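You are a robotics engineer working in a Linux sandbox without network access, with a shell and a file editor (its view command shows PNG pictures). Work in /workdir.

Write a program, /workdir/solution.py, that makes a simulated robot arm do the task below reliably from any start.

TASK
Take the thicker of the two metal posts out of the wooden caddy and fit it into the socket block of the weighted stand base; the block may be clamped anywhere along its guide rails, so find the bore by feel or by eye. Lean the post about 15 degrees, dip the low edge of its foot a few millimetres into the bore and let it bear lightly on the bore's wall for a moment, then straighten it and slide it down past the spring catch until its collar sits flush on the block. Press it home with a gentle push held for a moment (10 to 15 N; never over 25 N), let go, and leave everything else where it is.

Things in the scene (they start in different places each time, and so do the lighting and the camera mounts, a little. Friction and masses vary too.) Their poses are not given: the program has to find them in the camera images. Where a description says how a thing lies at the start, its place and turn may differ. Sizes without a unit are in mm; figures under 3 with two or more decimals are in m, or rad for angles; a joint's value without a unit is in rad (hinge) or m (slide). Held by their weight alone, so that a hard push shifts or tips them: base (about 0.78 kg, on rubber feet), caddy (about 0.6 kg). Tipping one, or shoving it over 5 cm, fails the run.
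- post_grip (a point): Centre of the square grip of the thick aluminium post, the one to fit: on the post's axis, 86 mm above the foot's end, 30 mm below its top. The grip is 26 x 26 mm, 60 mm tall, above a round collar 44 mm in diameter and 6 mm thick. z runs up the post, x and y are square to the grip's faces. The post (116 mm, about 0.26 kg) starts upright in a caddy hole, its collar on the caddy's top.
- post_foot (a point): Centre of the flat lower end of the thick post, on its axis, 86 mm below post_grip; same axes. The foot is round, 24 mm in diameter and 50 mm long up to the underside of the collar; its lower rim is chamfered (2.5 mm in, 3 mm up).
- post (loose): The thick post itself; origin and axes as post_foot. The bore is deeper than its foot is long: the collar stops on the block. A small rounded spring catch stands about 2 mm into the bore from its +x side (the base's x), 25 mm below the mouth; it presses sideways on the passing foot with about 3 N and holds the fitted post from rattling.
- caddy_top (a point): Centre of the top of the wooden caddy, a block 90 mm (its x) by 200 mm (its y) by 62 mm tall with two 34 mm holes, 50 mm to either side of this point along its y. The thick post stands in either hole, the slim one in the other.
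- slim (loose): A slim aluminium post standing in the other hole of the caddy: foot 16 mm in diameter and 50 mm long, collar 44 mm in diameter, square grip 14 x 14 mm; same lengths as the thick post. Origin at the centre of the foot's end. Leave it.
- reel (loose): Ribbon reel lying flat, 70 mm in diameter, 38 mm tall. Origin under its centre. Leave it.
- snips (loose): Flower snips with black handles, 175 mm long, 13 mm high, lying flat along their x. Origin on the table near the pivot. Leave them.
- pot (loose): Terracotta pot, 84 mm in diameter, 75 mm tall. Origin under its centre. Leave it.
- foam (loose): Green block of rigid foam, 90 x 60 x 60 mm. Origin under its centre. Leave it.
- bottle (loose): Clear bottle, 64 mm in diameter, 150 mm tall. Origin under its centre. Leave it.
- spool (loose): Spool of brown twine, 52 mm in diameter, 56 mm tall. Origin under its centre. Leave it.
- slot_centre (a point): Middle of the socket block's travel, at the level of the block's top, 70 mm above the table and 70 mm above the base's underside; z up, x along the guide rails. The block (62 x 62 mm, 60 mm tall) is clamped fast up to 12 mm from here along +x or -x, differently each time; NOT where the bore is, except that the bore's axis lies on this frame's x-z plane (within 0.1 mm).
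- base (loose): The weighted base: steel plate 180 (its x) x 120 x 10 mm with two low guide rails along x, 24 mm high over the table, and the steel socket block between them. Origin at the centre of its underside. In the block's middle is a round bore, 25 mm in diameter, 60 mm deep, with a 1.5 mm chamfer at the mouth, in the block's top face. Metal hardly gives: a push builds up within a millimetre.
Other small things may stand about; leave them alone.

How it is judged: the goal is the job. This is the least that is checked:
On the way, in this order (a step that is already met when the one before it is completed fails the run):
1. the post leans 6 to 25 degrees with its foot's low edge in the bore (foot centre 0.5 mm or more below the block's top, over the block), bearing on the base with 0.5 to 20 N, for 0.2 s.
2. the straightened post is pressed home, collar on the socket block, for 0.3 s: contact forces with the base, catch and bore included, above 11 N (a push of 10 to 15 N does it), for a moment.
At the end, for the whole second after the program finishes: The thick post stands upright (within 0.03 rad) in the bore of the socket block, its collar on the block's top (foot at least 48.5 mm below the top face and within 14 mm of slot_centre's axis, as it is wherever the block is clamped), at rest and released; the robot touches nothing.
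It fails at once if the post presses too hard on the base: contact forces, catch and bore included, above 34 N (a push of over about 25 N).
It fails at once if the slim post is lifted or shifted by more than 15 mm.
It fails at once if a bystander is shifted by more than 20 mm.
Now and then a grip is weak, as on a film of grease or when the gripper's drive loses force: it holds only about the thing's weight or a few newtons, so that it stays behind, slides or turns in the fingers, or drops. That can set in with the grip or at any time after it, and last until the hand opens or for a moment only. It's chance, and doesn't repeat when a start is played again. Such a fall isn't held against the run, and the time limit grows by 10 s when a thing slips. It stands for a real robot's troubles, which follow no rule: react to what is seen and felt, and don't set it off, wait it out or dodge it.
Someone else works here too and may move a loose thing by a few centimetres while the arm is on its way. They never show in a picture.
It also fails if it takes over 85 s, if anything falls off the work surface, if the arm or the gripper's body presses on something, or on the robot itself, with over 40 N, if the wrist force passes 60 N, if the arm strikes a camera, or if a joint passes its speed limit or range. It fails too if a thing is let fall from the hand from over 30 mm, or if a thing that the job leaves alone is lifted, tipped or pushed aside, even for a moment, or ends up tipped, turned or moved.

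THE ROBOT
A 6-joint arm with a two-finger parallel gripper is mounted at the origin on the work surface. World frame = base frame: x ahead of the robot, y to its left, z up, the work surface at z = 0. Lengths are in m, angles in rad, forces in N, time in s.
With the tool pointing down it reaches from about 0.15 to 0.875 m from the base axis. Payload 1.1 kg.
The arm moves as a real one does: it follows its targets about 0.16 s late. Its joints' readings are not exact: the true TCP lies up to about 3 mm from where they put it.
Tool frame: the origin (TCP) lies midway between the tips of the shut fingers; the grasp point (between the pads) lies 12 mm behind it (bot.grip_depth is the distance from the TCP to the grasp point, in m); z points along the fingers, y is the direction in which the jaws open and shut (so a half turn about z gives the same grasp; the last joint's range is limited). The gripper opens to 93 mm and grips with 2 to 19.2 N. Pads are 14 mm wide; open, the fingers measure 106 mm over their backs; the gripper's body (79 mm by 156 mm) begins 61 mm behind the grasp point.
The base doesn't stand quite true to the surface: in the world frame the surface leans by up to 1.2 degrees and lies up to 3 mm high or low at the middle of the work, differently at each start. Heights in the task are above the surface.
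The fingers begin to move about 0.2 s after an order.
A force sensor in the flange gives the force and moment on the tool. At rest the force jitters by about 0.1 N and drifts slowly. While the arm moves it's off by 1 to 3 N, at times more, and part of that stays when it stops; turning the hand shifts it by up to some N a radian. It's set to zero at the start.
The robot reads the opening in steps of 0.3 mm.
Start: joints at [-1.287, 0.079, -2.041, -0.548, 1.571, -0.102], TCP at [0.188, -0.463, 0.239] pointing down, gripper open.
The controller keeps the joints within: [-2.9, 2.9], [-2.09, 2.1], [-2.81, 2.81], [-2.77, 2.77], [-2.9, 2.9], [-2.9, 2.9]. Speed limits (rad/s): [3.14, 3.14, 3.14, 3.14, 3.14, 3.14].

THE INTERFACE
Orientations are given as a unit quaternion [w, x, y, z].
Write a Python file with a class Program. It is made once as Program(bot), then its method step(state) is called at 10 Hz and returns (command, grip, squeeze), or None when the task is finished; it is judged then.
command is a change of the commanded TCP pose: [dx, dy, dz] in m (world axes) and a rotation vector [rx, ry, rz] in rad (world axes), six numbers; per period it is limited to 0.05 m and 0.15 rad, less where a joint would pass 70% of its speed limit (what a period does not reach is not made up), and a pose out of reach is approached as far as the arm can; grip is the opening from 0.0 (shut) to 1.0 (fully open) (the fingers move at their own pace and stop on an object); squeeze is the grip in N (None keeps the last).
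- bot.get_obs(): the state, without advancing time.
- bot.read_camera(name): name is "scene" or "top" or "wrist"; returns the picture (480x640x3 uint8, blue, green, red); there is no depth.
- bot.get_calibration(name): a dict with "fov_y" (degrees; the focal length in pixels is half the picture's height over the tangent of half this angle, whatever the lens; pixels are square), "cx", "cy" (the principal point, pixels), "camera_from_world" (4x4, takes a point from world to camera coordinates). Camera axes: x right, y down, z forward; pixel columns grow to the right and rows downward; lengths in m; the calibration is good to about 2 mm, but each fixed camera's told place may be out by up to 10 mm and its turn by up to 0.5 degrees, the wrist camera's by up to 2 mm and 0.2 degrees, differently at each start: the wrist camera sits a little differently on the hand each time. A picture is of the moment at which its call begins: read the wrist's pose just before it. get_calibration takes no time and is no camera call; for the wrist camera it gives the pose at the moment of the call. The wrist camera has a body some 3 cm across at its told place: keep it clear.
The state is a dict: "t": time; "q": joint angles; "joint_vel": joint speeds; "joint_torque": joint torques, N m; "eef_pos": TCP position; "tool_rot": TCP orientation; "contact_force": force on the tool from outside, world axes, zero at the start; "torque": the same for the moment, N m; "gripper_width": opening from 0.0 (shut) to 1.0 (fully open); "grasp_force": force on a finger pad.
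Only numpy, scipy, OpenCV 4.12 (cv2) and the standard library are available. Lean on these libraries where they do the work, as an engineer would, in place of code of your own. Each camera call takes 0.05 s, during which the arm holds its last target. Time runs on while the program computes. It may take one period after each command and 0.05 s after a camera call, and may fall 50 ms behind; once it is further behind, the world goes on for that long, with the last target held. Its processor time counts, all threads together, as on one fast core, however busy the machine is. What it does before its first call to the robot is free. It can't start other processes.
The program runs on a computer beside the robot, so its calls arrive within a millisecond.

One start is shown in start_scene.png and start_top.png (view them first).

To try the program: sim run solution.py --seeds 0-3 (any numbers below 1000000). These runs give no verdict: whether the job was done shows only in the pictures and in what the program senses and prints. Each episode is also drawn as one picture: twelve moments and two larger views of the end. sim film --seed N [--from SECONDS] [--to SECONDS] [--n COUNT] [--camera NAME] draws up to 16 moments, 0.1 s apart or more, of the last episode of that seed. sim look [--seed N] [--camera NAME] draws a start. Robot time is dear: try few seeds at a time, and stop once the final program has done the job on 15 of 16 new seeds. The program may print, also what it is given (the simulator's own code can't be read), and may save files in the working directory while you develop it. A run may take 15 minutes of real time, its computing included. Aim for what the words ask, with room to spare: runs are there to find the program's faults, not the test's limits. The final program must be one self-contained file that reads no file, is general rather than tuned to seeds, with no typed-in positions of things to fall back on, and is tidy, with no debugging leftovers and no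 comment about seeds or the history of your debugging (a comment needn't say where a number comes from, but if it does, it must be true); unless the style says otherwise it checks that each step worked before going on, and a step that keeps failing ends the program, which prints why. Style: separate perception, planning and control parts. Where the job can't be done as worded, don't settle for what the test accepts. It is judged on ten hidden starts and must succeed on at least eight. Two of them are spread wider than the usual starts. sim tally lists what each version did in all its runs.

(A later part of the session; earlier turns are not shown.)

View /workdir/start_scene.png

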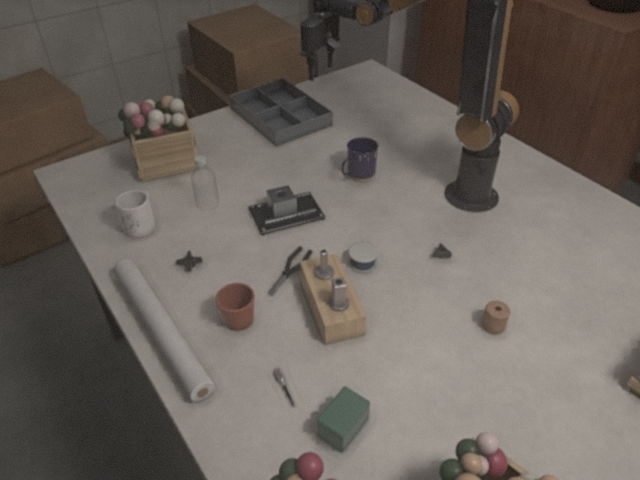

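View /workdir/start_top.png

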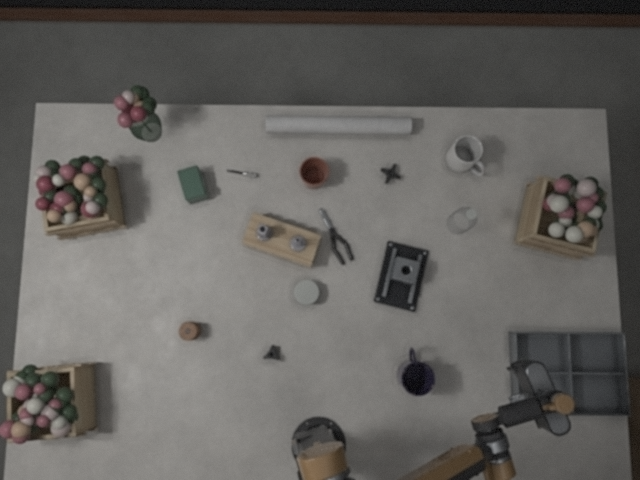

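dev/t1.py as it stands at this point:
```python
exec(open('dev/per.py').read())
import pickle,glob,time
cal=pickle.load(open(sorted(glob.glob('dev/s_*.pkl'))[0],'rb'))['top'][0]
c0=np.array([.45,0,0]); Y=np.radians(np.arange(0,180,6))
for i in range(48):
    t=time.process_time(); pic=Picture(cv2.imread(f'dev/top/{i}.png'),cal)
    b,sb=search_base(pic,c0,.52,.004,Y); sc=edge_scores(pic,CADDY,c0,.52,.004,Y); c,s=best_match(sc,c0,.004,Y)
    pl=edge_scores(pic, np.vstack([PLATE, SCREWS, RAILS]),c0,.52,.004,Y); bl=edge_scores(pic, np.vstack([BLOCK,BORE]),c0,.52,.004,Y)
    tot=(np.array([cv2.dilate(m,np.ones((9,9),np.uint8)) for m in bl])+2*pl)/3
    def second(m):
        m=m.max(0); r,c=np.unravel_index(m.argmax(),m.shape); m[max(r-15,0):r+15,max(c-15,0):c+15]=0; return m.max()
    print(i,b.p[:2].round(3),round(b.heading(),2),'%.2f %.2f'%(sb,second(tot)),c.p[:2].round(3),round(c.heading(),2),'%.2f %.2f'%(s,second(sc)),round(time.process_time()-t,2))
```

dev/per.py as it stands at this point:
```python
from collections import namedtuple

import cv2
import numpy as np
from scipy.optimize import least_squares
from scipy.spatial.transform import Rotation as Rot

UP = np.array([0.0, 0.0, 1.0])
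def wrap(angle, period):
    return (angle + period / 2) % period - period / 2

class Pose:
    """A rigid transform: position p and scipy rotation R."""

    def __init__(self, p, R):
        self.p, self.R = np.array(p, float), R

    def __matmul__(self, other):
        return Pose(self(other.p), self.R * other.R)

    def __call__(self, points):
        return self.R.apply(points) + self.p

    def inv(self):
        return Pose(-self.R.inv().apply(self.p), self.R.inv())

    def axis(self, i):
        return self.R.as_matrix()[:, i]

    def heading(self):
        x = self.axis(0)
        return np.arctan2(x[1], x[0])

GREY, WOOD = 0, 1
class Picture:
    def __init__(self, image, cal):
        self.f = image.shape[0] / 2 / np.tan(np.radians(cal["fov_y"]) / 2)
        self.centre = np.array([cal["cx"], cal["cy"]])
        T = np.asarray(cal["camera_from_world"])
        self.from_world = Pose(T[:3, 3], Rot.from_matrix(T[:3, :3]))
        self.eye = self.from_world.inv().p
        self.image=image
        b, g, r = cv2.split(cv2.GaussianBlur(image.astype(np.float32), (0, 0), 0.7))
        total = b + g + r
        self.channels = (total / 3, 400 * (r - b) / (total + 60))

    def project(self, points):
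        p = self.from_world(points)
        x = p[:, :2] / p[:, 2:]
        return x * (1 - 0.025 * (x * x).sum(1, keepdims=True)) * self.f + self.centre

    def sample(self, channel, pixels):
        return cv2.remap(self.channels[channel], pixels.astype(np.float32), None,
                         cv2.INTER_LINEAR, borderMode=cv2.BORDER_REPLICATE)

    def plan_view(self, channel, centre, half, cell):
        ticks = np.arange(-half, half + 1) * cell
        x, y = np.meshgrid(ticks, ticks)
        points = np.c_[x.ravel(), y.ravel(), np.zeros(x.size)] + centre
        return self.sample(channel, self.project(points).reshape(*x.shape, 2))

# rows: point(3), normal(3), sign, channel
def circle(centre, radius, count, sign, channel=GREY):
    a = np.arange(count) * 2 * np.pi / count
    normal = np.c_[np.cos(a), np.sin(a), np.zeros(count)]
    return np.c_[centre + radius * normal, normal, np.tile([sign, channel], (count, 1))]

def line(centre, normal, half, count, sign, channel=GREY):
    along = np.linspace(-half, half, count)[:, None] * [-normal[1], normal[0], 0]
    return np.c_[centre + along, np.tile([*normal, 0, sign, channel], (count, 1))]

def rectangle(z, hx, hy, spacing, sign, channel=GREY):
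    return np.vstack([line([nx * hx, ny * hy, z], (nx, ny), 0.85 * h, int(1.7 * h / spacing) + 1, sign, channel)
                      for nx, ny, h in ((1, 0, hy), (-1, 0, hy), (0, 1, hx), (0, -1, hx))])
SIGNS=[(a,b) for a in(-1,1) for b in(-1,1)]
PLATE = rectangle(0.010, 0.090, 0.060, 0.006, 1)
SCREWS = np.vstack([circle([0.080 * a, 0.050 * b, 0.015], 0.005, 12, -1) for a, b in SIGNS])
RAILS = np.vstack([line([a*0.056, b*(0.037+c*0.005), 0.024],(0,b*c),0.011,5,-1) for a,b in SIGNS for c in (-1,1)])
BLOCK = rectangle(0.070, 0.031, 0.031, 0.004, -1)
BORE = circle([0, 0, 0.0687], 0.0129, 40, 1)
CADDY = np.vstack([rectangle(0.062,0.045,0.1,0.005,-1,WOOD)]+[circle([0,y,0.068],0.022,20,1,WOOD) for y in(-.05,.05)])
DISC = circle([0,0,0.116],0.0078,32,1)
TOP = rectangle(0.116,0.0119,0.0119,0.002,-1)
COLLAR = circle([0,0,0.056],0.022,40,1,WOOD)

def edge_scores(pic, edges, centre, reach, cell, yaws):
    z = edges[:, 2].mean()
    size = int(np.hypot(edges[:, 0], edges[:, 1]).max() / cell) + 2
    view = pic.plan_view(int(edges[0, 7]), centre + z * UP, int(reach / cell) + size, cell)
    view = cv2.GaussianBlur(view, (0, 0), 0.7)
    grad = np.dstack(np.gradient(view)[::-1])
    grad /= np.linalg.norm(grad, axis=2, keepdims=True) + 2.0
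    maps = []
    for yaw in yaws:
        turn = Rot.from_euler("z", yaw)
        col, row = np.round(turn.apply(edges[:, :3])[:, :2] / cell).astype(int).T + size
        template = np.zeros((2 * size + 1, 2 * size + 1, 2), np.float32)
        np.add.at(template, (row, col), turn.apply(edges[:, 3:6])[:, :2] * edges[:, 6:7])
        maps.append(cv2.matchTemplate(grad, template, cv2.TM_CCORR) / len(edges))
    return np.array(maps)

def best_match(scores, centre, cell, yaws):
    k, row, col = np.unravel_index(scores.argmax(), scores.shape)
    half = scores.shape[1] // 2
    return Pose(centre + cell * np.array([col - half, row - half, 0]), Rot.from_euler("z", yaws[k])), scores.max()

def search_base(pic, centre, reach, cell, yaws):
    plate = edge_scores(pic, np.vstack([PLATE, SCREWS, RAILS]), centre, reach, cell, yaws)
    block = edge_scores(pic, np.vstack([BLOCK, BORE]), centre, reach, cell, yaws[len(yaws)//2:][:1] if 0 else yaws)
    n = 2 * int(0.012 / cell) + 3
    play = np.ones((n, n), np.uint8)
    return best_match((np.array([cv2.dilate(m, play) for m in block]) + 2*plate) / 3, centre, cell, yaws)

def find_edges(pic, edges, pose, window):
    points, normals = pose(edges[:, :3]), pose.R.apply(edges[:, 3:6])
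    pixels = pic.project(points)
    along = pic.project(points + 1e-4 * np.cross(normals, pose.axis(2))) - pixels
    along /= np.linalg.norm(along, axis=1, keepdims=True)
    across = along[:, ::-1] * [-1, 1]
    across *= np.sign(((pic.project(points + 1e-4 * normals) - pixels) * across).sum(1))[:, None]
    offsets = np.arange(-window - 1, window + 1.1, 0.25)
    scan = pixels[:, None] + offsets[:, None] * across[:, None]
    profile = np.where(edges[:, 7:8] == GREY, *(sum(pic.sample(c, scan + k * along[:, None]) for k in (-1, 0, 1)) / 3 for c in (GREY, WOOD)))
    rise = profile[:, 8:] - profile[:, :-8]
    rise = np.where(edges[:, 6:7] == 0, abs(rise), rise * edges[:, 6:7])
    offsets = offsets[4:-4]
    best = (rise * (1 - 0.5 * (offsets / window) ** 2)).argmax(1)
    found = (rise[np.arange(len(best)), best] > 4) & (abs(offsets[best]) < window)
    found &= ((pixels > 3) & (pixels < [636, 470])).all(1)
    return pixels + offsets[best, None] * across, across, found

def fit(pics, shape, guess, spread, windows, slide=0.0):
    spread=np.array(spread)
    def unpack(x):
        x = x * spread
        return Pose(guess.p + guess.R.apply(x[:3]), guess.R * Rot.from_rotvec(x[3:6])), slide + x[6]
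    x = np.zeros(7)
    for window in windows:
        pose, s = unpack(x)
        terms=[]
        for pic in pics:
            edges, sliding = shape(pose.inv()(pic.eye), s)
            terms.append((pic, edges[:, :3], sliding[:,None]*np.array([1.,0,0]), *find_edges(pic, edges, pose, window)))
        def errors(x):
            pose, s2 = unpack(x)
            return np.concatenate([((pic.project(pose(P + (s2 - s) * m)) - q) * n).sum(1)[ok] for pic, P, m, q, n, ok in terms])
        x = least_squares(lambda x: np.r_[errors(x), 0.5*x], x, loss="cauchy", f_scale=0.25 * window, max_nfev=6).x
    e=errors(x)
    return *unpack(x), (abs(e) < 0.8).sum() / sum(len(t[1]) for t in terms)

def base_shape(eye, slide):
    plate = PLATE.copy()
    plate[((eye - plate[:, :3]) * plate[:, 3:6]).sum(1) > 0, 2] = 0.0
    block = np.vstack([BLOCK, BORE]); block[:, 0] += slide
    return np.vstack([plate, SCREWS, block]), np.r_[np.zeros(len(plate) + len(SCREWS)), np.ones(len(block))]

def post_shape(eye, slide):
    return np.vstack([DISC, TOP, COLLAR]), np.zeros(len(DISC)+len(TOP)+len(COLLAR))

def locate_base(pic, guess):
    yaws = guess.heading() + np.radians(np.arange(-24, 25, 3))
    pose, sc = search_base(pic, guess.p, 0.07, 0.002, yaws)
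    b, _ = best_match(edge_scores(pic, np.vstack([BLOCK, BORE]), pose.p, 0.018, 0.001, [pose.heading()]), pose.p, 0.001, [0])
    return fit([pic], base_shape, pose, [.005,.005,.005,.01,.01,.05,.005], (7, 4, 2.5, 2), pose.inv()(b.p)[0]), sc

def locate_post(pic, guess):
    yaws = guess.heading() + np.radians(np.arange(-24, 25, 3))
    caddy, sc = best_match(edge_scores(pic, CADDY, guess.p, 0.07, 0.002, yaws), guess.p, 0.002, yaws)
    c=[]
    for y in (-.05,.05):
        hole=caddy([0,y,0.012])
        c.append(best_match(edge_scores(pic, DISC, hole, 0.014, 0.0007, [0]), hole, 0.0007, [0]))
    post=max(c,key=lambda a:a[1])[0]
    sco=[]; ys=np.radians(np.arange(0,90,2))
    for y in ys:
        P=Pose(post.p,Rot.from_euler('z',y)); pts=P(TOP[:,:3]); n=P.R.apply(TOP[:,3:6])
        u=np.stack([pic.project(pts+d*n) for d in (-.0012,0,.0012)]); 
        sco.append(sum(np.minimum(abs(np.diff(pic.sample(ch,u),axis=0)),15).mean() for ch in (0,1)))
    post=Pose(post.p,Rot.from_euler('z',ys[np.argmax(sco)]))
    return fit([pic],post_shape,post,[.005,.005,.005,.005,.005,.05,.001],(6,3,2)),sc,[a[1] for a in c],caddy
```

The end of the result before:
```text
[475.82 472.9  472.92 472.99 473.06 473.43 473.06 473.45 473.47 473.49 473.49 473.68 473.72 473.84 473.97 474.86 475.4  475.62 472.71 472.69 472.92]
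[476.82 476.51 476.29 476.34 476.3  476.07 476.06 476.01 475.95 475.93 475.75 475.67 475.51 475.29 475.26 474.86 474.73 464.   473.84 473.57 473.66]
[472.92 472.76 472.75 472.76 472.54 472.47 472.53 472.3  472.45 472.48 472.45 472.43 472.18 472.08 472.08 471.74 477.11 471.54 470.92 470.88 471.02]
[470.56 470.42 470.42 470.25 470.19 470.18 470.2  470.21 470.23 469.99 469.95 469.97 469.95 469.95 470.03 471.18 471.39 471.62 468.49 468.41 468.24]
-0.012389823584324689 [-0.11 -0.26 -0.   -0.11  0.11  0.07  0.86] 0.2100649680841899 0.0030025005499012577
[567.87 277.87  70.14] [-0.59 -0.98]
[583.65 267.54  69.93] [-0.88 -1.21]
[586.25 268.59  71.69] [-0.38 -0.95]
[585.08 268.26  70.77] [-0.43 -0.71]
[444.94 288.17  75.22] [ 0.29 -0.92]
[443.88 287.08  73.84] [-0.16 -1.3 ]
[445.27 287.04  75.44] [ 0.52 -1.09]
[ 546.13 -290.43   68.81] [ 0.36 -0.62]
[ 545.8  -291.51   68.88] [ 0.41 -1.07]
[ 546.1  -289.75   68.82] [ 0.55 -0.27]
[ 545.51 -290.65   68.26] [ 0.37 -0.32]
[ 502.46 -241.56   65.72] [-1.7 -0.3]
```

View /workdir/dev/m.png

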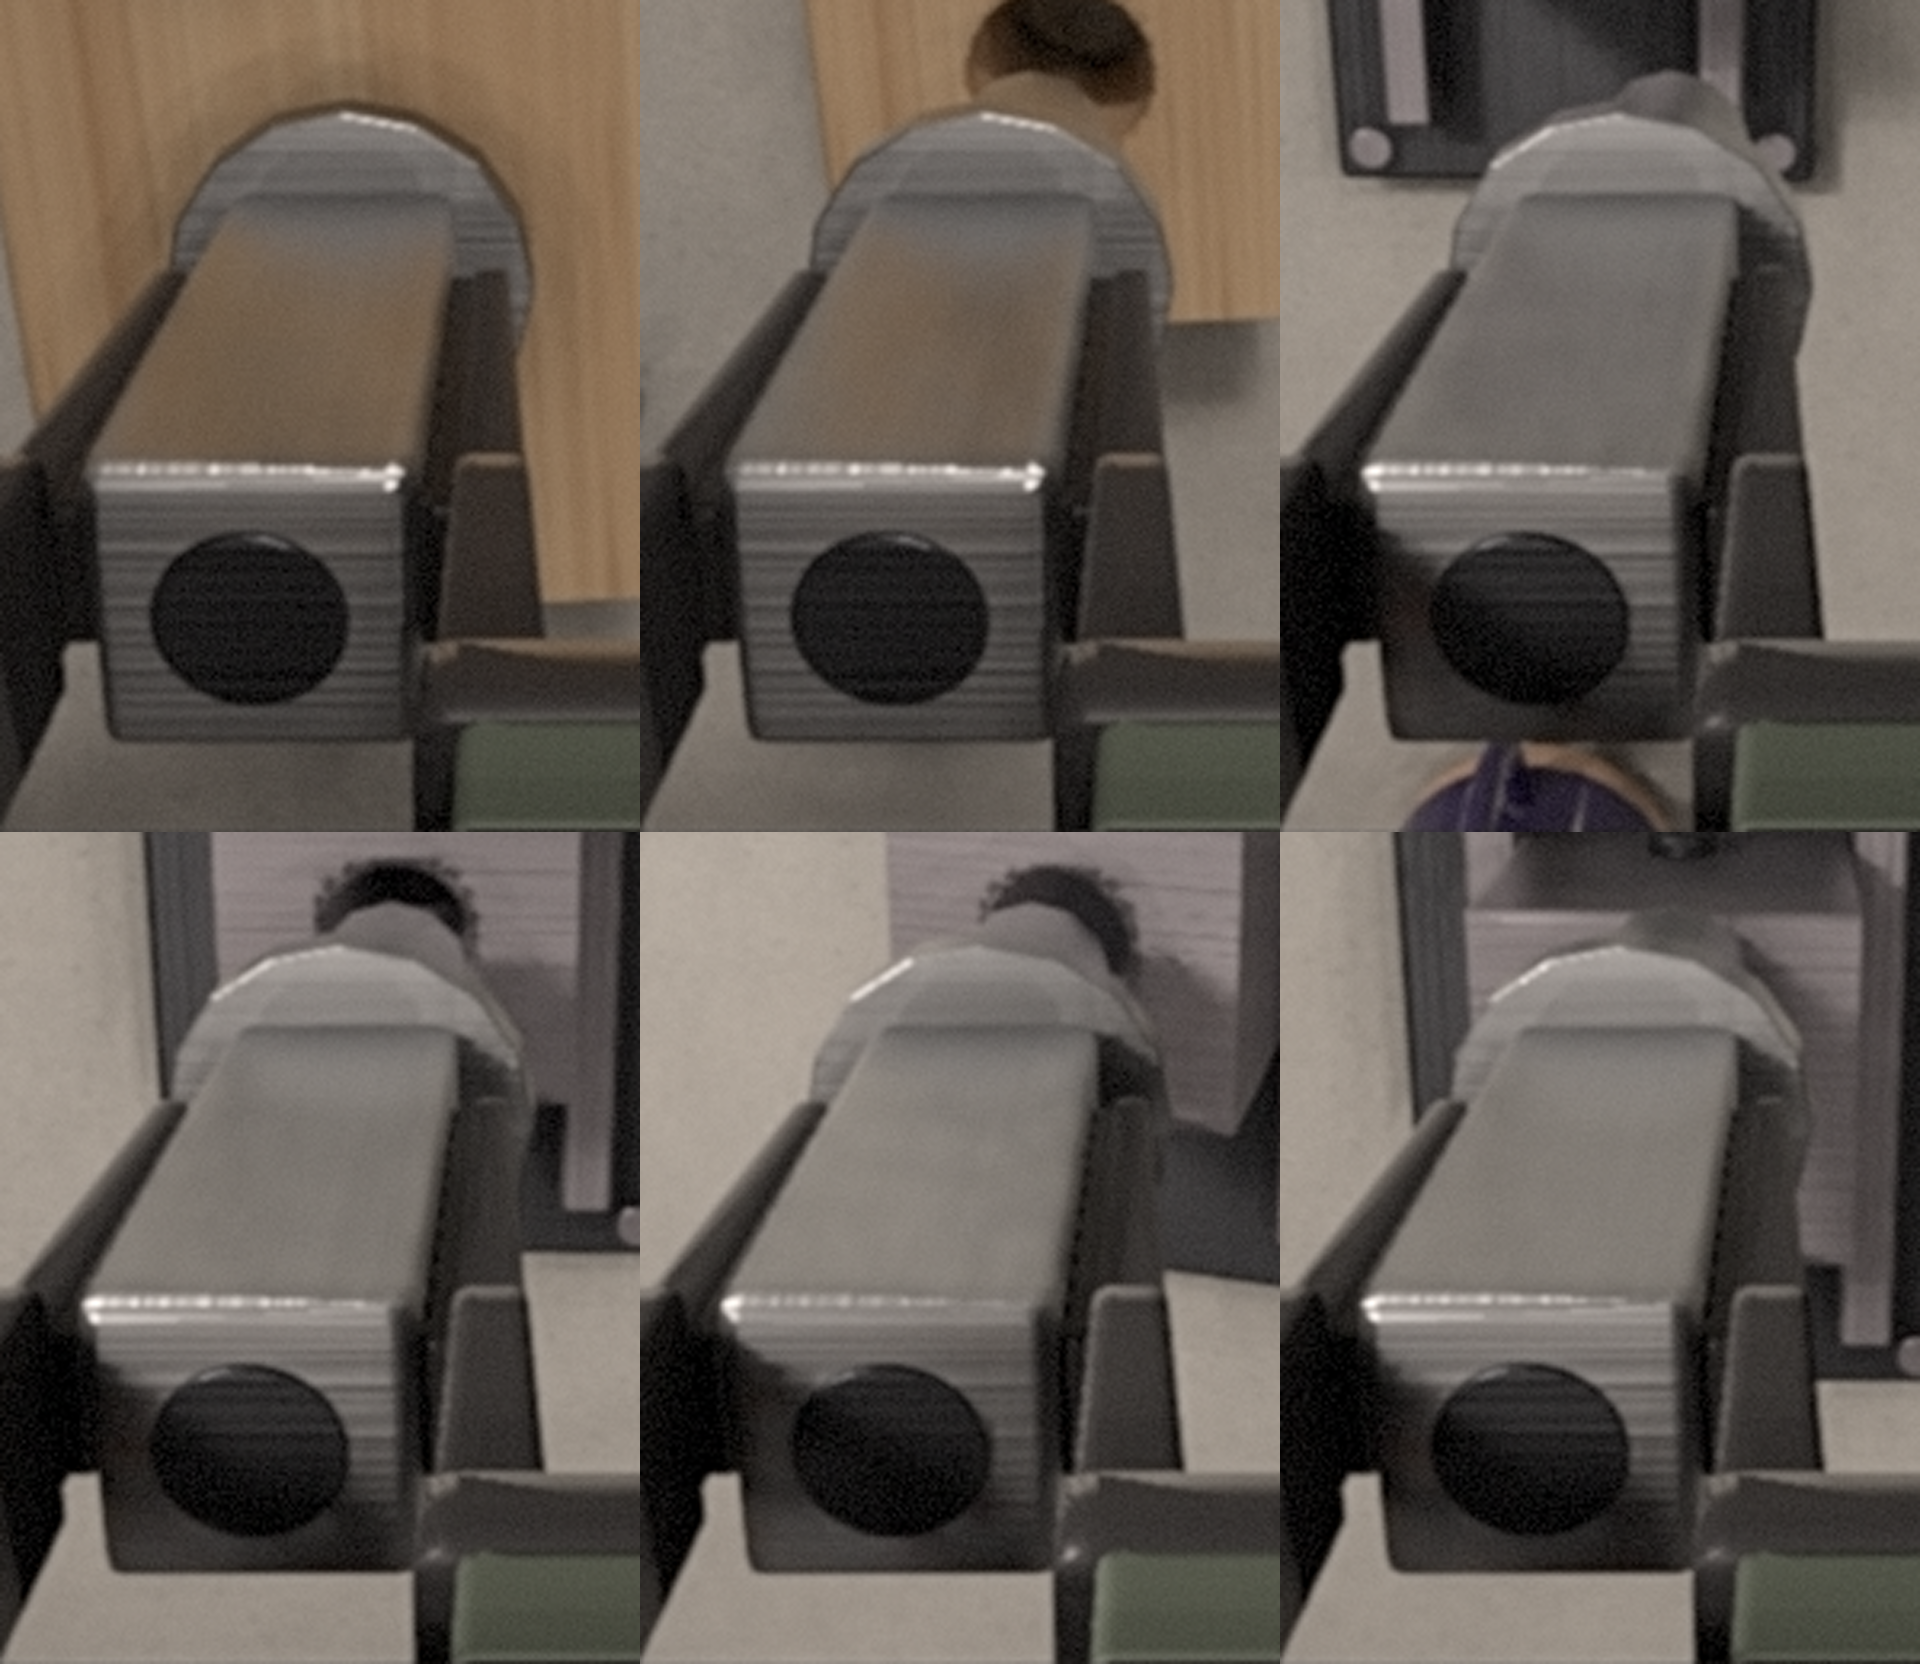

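```bash
cd /workdir; python3 - <<'E'
s=open('dev/per.py').read()
s=s.replace("1 - 0.025 *","1 - 0.01 *")
s=s.replace('''x = least_squares(lambda x: np.r_[errors(x), 0.5*x], x, loss="cauchy", f_scale=0.25 * window, max_nfev=6).x''','''soft=0.2*window
        x = least_squares(lambda x: np.r_[soft*np.arcsinh(errors(x)/soft), x], x, max_nfev=6).x''')
s+='''
def arc(z,r,a0,a1,n,sign,ch=GREY):
    a=np.radians(np.linspace(a0,a1,n)); N=np.c_[np.cos(a),np.sin(a),0*a]
    return np.c_[r*N+[0,0,z],N,np.tile([sign,ch],(n,1))]
HTOP=np.vstack([line([-.0127,0,.1156],(-1,0),.009,10,0),line([0,.0127,.1156],(0,1),.009,8,0),line([0,-.0120,.116],(0,-1),.009,8,-1)])
HCOL=arc(.056,.0215,-80,70,24,-1)
HCOLW=arc(.056,.0217,-85,75,30,1,WOOD)
HLOW=arc(.0503,.0217,-70,50,16,0)
FOOT=arc(.003,.012,-60,25,14,0)
'''
open('dev/per.py','w').write(s)
E
cat > dev/t7.py <<'E'
exec(open('dev/per.py').read())
import pickle,glob
np.set_printoptions(precision=2,suppress=True,linewidth=200)
sh,_=pickle.load(open(sorted(glob.glob('dev/d_*'))[3],'rb')); ims=[]
H0=Pose([0,0,.070],Rot.from_euler('x',np.pi))
for nm,im,cal,st in sh[4:]:
    pic=Picture(im,cal); T=Pose(st['eef_pos'],Rot.from_quat(st['tool_rot'],scalar_first=True))
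    for k,E in enumerate(([DISC,HTOP,HCOLW],[DISC,HTOP,HCOL,FOOT],[DISC,HTOP,HCOL,HLOW,FOOT])):
        if (k==0)!=(nm=='closed'): continue
        E=np.vstack(E); P,_,q=fit([pic],lambda e,s:(E,np.zeros(len(E))),T@H0,[.003,.002,.003,.003,.015,.005,.001],(10,6,3,2,2) if k==0 else (3,2,2))
        H=T.inv()@P; print(nm,k,H.p*1e3,H([0,0,.116])*1e3,H.axis(2)[:2]*57.3,q)
    if k==2 and nm=='closed': H0=H; E=np.vstack([DISC,HTOP,HCOLW])
    z=cv2.resize(im[210:470,160:360],None,fx=3.2,fy=3.2,interpolation=cv2.INTER_CUBIC)
    for w in pic.project(P(E[:,:3])): cv2.circle(z,tuple(((w-[160,210]+.5)*3.2).astype(int)),1,(0,255,0))
    ims.append(z)
cv2.imwrite('dev/m.png',np.vstack([np.hstack(ims[:3]),np.hstack(ims[3:6])]))
E
python3 dev/t7.py
```

View /workdir/dev/m.png

```text
closed 0 [-4.11  0.03 71.22] [ -0.86  -0.37 -44.73] [ 1.61 -0.2 ] 0.7159090909090909
lifted 1 [-2.99 -0.13 72.49] [ -2.12  -0.69 -43.51] [ 0.43 -0.28] 0.5
lifted 2 [-3.61 -0.03 72.63] [ -2.19  -0.69 -43.36] [ 0.7  -0.33] 0.5089285714285714
base 1 [-3.35 -0.67 73.73] [ -2.4   -1.2  -42.27] [ 0.47 -0.27] 0.46875
base 2 [-3.47 -0.61 73.89] [ -2.55  -1.22 -42.1 ] [ 0.45 -0.3 ] 0.48214285714285715
hover 1 [-2.92 -0.45 72.76] [ -2.13  -1.04 -43.23] [ 0.39 -0.29] 0.46875
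hover 2 [-2.81 -0.2  72.44] [ -1.84  -0.94 -43.56] [ 0.48 -0.37] 0.44642857142857145
lean 1 [-3.32 -0.62 73.9 ] [ -2.57  -1.18 -42.1 ] [ 0.37 -0.27] 0.4375
lean 2 [-3.3  -0.43 73.86] [ -2.38  -1.1  -42.13] [ 0.45 -0.33] 0.4375
touch 1 [-3.77 -0.46 71.77] [ -1.69  -0.94 -44.21] [ 1.03 -0.24] 0.4166666666666667
touch 2 [-4.24 -0.26 71.3 ] [ -1.14  -0.81 -44.66] [ 1.53 -0.27] 0.41964285714285715
```

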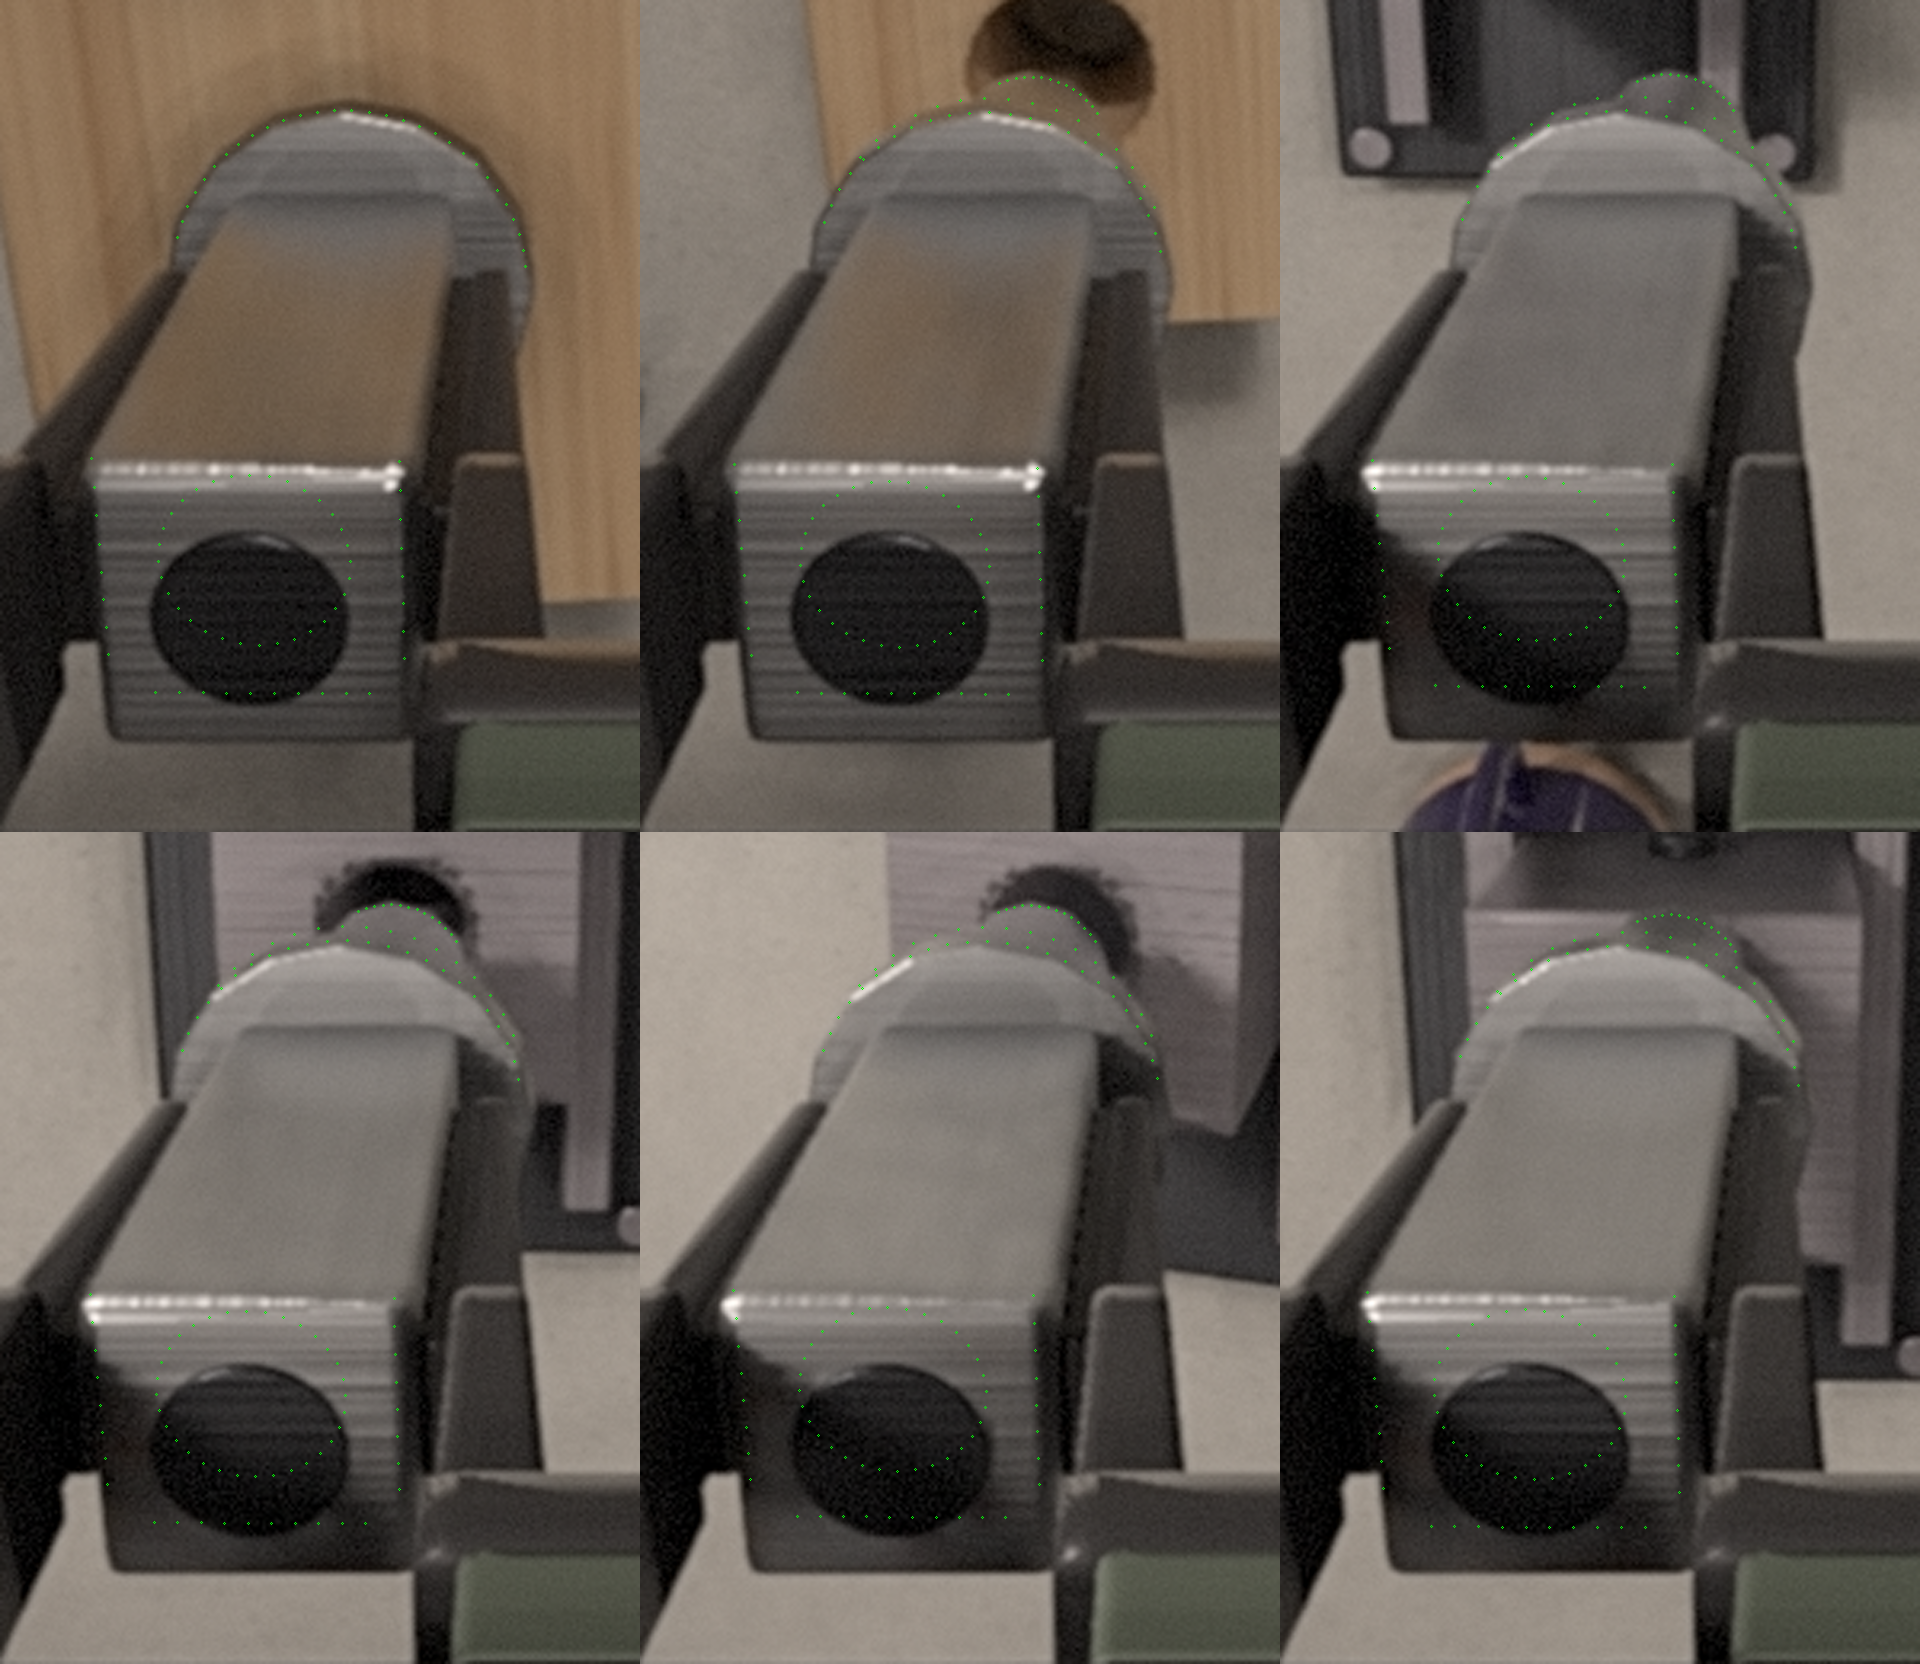

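```bash
cd /workdir; cat >> dev/per.py <<'E'

def support(pic, edges, positions, rotations, gap):
    M = rotations.as_matrix().reshape(-1, 3, 3)
    inner, outer = ((edges[:, :3] + k * gap * edges[:, 3:6]) @ M.transpose(0, 2, 1) + positions[:, None] for k in (-1, 1))
    inner, outer = (pic.project(p.reshape(-1, 3)).reshape(len(positions), -1, 2) for p in (inner, outer))
    rise = np.where(edges[:, 7] == GREY, *(pic.sample(c, outer) - pic.sample(c, inner) for c in (GREY, WOOD)))
    rise = np.where(edges[:, 6] == 0, abs(rise), rise * edges[:, 6])
    return (rise / (abs(rise) + 8)).mean(1)
def grid(*axes): return np.stack(np.meshgrid(*axes),-1).reshape(-1,len(axes))
FLIP=Rot.from_euler('x',np.pi)
def search_held(pic,T,E):
    tops=T(grid(np.arange(-20,21),np.arange(-2,3),np.arange(-54,-4,2.))*1e-3)
    R=T.R*FLIP
    s=support(pic,DISC,tops-R.apply([0,0,.116]),R,.0008); top=tops[s.argmax()]
    ray=(top-pic.eye)/np.linalg.norm(top-pic.eye)
    g=grid(np.arange(-.012,.0121,.001),np.radians(np.arange(-25,25.1,.5)))
    Rs=R*Rot.from_euler('y',g[:,1]); ps=top+g[:,:1]*ray-Rs.apply([0,0,.116])
    s2=support(pic,E,ps,Rs,.0006); i=s2.argmax()
    return Pose(ps[i],Rs[i]),s.max(),s2.max()
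E
python3 - <<'E'
s=open('dev/t7.py').read()
s=s.replace("E=np.vstack(E); P,_,q=fit([pic],lambda e,s:(E,np.zeros(len(E))),T@H0,[.003,.002,.003,.003,.015,.005,.001],(10,6,3,2,2) if k==0 else (3,2,2))","E=np.vstack(E); G,s1,s2=search_held(pic,T,E); P,_,q=fit([pic],lambda e,s:(E,np.zeros(len(E))),G,[.003,.002,.003,.003,.015,.005,.001],(4,2,2))").replace("57.3,q)","57.3,np.array([q,s1,s2]))")
s=s.replace("    if k==2 and nm","""    for F in (DISC,HTOP[:10],HTOP[10:18],HTOP[18:],HCOL,HLOW,FOOT):
        q,n,ok=find_edges(pic,F,P,3); print('%.2f'%np.median(((q-pic.project(P(F[:,:3])))*n).sum(1)[ok]),end=' ')
    print()
    if k==2 and nm""")
open('dev/t7.py','w').write(s)
E
python3 dev/t7.py
```

View /workdir/dev/m.png

```text
closed 0 [ 0.94  0.35 67.21] [ -3.27   0.01 -48.72] [-2.08 -0.17] [0.68 0.85 0.71]
0.50 -0.25 -1.00 -0.38 -0.50 -0.75 0.88 
lifted 1 [13.72  0.8  62.9 ] [ -1.41   0.64 -52.11] [-7.48 -0.08] [0.48 0.85 0.54]
lifted 2 [-1.26  0.13 67.99] [ -3.74  -0.14 -47.98] [-1.22 -0.13] [0.63 0.85 0.54]
0.62 -0.25 -1.75 0.00 0.38 -1.25 0.25 
base 1 [-0.81 -0.05 67.62] [ -3.38  -0.09 -48.35] [-1.27 -0.02] [0.6  0.81 0.6 ]
base 2 [-0.6  -0.13 67.7 ] [ -3.49  -0.13 -48.26] [-1.43  0.  ] [0.54 0.81 0.59]
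0.63 -0.25 -1.50 -1.00 0.75 0.25 -0.75 
hover 1 [-0.4  -0.12 67.86] [ -3.49  -0.18 -48.1 ] [-1.53 -0.03] [0.66 0.82 0.71]
hover 2 [-0.4   0.22 66.66] [ -2.75   0.06 -49.31] [-1.16 -0.08] [0.66 0.82 0.69]
0.25 -1.75 -1.25 -1.25 0.37 -0.75 -0.25 
lean 1 [-0.6   0.02 66.95] [ -2.95   0.05 -49.03] [-1.16  0.02] [0.55 0.83 0.53]
lean 2 [-0.81  0.23 67.02] [ -3.     0.09 -48.96] [-1.08 -0.07] [0.52 0.83 0.53]
0.25 -1.50 -0.50 -1.38 1.00 -0.75 -0.38 
touch 1 [ 0.61 -0.27 68.61] [ -4.27  -0.34 -47.29] [-2.41 -0.04] [0.61 0.82 0.67]
touch 2 [ 0.24  0.06 68.16] [ -3.78  -0.16 -47.77] [-1.99 -0.11] [0.62 0.82 0.66]
0.75 -0.25 -0.88 -1.00 0.00 -0.12 -2.00
```

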